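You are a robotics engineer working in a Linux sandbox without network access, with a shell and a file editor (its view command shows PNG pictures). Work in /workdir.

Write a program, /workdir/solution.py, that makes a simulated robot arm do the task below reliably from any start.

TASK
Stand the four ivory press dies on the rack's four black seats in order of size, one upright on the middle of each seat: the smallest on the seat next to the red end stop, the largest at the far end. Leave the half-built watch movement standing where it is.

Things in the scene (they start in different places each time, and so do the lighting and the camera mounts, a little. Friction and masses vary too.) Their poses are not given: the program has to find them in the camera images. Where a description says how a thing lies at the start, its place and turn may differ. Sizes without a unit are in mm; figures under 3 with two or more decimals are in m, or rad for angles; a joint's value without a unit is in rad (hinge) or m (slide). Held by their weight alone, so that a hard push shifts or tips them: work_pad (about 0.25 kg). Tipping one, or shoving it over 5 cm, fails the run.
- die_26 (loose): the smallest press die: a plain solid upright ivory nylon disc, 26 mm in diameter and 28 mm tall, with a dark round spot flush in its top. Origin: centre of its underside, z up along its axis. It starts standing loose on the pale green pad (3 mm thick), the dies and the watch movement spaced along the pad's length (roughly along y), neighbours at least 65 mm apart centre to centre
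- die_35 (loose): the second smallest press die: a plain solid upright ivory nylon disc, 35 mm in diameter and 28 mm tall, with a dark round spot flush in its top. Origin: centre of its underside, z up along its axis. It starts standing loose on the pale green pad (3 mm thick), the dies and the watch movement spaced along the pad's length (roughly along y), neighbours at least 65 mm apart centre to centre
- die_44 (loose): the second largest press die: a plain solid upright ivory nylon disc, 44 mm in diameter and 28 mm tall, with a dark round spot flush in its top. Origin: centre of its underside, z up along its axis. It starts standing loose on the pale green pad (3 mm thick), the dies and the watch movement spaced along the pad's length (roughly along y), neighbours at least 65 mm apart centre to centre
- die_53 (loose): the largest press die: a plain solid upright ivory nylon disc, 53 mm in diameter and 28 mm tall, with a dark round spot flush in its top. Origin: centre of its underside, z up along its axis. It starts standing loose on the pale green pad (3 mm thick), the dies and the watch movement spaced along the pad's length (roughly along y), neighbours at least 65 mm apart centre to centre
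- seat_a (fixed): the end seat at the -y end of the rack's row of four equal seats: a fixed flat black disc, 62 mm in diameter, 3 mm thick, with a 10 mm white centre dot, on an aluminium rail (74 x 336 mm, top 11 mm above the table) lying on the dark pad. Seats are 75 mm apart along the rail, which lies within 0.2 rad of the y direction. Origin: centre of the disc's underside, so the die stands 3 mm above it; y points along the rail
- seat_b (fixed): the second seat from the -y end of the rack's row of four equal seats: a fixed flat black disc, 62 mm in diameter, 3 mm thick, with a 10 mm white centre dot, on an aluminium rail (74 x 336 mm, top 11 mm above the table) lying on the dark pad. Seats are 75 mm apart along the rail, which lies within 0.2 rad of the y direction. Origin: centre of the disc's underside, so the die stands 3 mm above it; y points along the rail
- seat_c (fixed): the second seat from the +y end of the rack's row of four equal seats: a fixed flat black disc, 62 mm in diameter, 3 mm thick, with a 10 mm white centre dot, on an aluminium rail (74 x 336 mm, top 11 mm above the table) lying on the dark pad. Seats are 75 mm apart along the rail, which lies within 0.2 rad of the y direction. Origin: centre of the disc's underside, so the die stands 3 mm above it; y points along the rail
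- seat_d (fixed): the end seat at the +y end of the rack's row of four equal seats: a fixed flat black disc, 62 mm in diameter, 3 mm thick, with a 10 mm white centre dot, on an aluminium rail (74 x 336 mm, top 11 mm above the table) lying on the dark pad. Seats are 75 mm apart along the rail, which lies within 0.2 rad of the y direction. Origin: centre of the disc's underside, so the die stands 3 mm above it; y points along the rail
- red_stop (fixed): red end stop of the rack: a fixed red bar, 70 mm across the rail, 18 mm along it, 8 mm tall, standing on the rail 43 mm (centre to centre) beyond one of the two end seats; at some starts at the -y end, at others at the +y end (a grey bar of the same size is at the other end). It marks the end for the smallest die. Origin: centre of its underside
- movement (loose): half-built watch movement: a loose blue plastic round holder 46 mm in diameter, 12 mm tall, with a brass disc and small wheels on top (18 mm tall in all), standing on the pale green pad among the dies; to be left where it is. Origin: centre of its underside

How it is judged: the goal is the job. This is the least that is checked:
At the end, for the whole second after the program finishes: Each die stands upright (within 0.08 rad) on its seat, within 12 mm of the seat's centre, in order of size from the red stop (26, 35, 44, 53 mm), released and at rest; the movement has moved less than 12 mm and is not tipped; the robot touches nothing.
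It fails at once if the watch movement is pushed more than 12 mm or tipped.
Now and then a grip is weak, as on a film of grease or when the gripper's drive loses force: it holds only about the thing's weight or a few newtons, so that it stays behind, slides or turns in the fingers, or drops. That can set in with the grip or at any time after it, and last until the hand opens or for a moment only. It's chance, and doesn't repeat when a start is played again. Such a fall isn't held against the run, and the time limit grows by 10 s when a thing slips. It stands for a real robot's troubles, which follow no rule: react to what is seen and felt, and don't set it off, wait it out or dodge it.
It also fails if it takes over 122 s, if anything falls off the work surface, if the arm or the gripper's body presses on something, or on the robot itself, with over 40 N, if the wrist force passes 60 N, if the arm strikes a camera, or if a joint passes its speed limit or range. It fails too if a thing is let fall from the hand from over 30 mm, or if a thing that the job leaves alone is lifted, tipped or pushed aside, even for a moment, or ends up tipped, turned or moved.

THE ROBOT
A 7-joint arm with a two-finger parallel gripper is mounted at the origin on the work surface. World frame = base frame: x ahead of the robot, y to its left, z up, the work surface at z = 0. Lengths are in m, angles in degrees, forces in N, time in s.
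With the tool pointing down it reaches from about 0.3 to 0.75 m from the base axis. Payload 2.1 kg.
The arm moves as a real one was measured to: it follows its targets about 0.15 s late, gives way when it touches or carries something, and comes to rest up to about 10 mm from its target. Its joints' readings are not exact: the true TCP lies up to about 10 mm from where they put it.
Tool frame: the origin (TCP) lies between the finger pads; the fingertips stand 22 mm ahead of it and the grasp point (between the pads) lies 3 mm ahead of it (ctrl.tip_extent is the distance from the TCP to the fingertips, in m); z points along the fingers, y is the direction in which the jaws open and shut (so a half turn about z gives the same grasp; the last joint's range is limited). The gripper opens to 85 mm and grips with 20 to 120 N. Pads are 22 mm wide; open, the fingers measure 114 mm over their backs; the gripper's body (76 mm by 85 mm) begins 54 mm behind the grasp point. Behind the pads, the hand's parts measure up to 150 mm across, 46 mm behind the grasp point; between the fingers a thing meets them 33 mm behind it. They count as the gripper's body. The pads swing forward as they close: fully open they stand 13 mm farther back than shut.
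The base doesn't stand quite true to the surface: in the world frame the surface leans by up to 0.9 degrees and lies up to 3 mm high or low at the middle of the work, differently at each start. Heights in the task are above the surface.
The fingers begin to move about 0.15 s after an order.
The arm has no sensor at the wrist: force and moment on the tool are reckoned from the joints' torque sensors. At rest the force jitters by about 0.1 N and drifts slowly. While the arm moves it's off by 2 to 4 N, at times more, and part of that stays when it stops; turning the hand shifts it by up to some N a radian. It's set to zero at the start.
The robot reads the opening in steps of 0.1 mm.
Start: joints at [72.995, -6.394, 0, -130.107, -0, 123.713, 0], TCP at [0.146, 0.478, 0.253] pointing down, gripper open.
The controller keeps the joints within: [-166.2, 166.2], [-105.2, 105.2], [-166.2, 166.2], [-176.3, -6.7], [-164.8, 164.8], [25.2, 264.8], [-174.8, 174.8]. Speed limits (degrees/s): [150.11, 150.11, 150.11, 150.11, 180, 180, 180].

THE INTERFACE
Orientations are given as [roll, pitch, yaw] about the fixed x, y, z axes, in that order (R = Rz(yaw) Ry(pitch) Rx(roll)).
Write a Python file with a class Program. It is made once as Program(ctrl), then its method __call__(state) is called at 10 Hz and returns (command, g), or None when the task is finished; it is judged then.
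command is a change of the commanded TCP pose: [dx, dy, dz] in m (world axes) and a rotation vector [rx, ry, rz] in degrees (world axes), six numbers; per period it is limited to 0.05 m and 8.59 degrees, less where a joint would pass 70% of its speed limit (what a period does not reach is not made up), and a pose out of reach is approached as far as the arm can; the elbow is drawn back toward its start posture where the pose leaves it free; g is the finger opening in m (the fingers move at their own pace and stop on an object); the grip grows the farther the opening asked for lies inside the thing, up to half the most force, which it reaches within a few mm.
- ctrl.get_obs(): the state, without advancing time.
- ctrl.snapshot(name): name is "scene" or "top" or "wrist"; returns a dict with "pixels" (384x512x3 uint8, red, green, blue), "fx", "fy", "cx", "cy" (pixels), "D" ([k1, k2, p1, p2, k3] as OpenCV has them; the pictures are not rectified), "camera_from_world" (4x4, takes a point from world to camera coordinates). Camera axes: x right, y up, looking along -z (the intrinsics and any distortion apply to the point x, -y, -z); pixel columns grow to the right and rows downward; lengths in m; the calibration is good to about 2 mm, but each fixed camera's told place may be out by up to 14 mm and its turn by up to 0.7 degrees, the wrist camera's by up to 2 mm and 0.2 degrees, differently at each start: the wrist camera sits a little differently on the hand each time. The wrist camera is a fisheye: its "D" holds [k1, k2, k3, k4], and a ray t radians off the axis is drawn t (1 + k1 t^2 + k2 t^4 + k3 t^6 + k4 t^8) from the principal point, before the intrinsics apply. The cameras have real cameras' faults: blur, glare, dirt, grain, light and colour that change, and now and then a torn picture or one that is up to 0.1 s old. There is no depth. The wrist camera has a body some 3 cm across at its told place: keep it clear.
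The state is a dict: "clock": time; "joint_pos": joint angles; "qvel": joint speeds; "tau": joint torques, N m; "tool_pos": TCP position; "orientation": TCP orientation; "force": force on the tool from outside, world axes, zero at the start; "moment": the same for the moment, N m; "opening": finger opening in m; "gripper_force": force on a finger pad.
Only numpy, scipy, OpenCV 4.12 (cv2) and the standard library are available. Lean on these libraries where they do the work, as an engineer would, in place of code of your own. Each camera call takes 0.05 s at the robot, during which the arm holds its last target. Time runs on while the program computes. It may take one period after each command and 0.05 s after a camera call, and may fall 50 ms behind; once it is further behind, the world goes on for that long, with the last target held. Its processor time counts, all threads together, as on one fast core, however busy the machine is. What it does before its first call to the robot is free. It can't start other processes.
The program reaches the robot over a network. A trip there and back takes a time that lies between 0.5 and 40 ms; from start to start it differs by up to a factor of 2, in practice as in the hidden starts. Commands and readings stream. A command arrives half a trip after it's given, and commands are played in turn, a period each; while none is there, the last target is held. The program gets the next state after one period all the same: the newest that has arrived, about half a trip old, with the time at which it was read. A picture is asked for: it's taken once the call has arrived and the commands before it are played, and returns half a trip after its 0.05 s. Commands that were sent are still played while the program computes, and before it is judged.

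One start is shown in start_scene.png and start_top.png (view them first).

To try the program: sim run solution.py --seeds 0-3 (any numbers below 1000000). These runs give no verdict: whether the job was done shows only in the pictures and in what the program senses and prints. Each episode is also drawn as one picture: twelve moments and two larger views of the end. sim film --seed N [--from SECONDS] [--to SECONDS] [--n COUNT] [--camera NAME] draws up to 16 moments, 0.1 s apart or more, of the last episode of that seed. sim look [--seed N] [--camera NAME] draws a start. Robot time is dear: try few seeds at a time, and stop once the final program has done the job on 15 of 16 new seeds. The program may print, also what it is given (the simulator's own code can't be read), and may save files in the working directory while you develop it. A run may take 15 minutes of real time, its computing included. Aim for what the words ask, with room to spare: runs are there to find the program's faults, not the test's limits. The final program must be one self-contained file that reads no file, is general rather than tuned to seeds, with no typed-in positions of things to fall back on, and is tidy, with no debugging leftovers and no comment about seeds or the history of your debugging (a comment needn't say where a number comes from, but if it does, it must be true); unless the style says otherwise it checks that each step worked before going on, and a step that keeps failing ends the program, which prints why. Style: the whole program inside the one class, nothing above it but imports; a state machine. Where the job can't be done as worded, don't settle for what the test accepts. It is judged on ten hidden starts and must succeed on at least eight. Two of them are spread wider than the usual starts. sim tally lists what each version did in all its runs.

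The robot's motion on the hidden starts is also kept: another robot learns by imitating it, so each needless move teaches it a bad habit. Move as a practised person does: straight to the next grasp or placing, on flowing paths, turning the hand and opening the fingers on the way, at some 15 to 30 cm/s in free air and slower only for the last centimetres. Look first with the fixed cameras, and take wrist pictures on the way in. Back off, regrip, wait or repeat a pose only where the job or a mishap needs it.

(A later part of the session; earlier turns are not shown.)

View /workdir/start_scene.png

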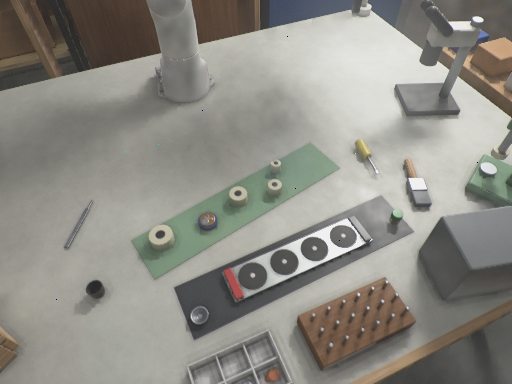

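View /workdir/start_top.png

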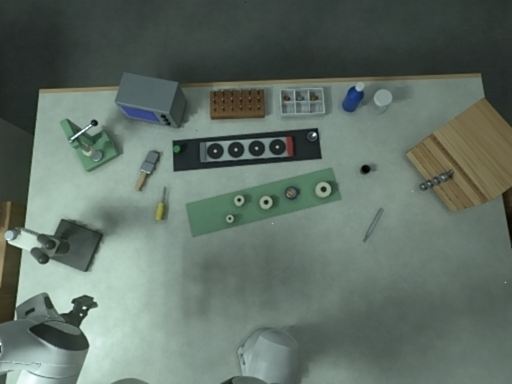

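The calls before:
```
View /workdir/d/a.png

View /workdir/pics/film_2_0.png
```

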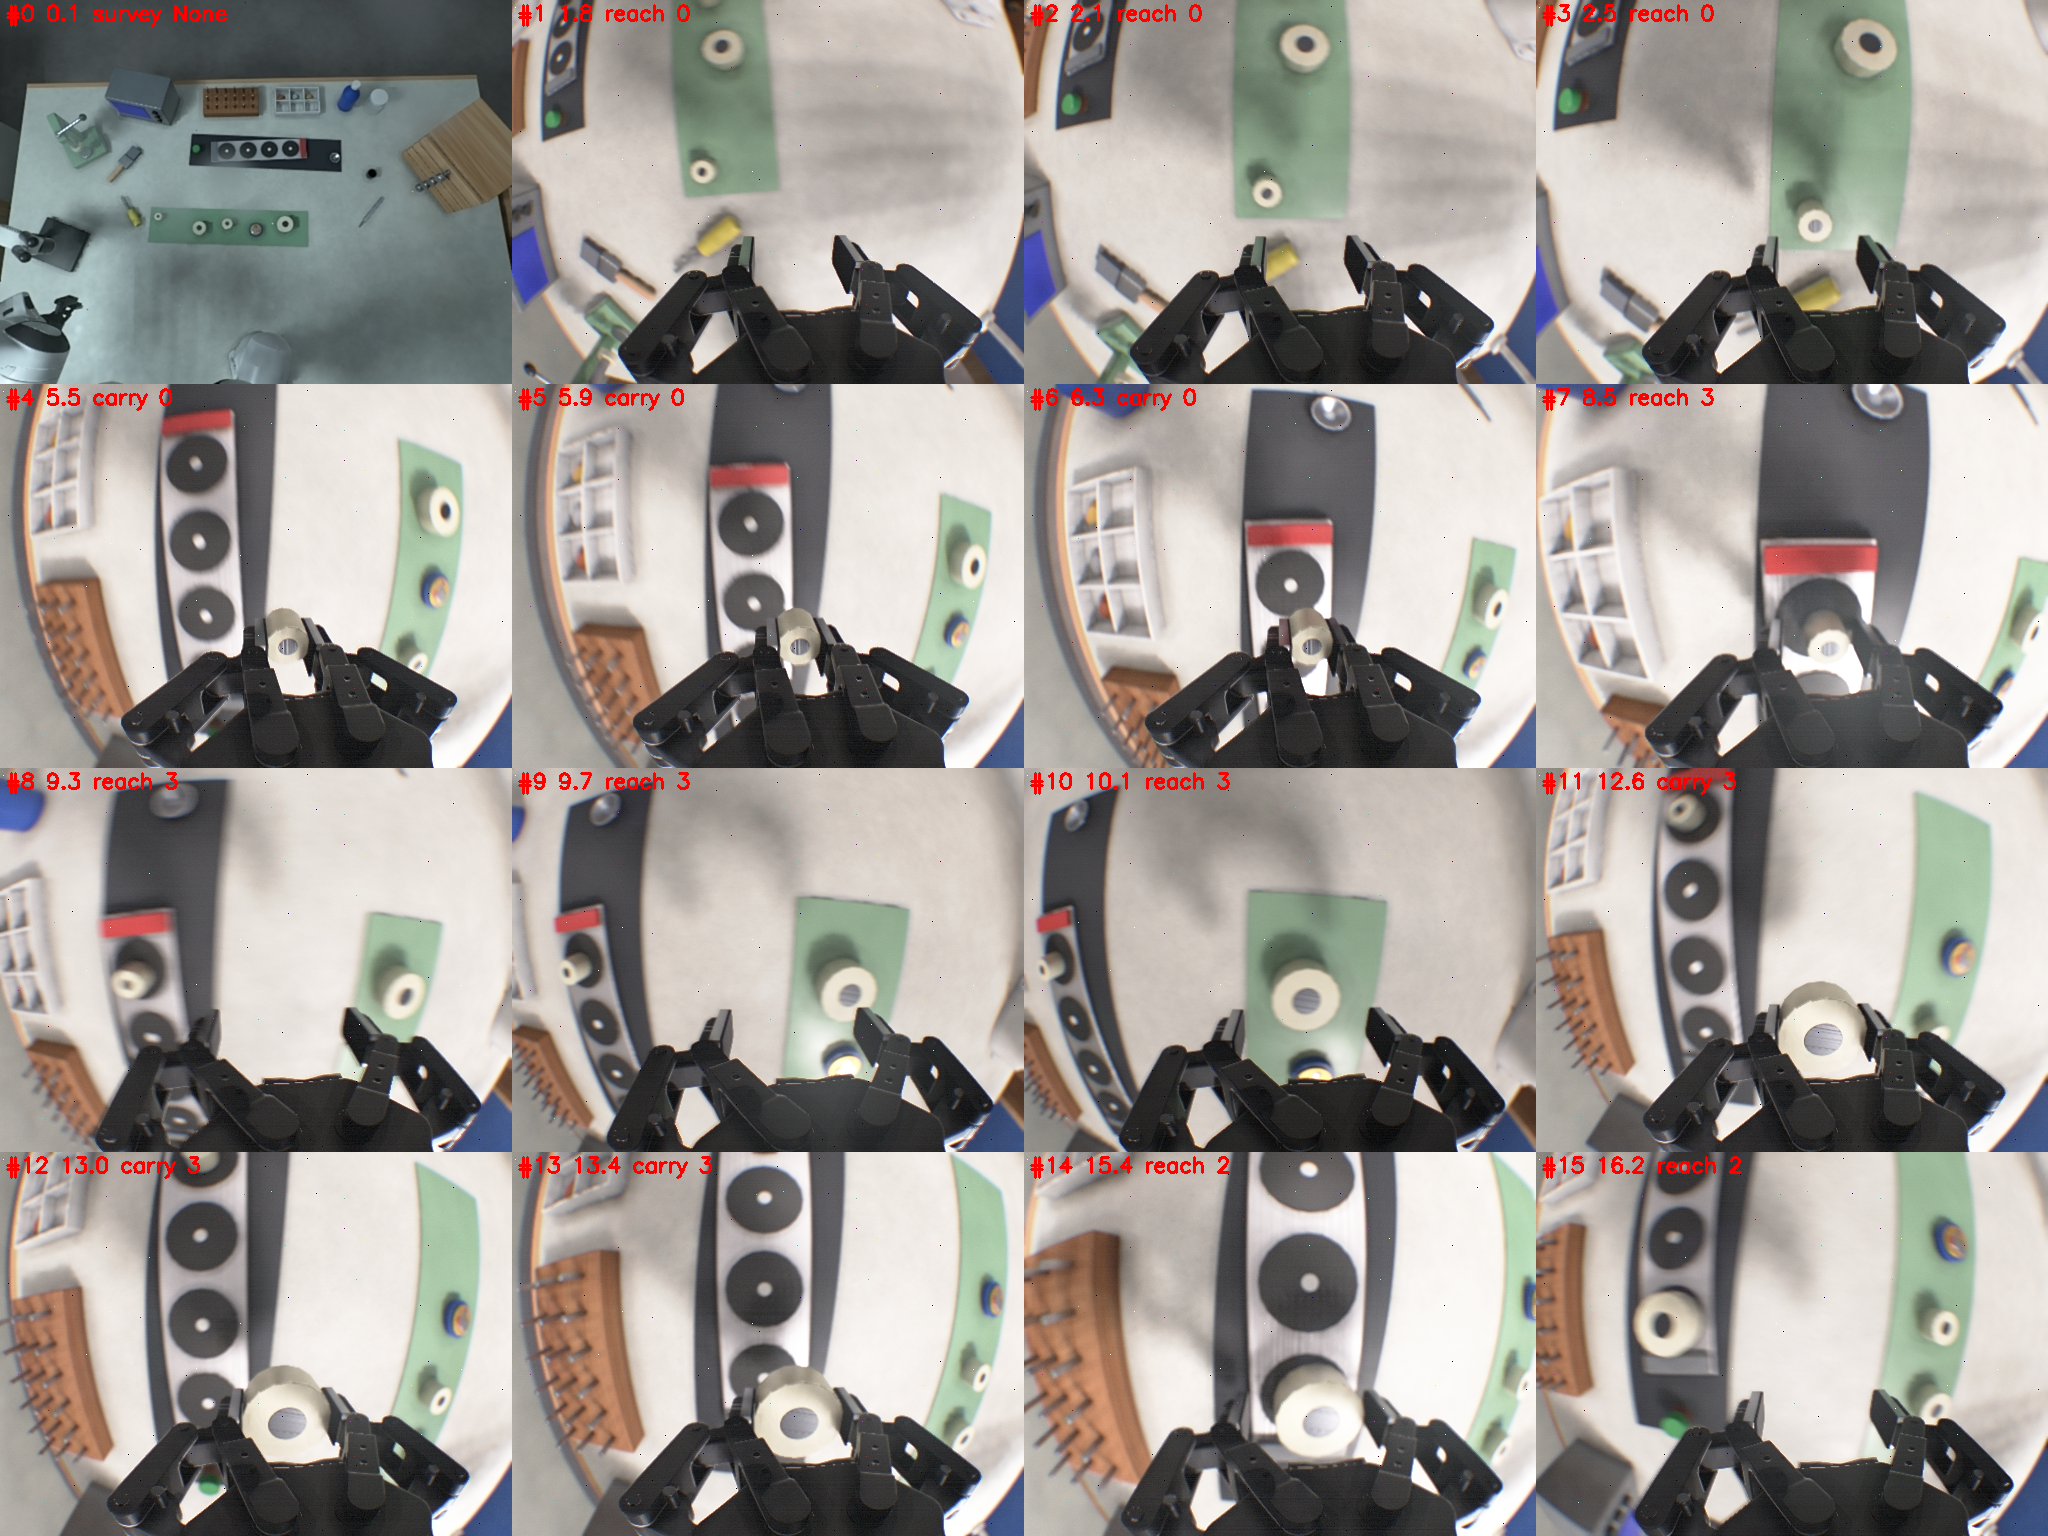

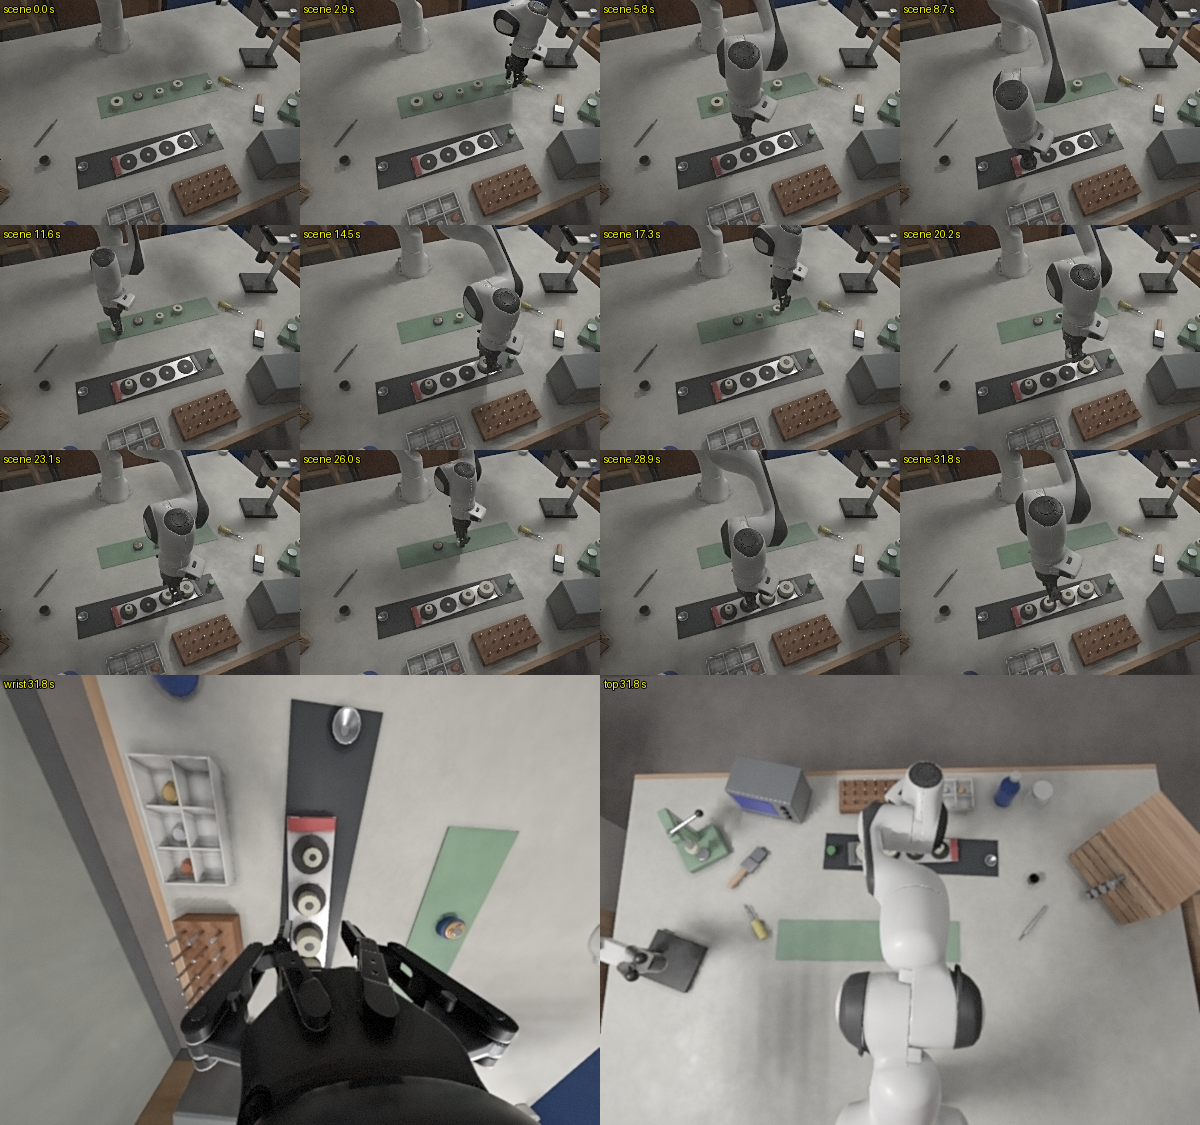

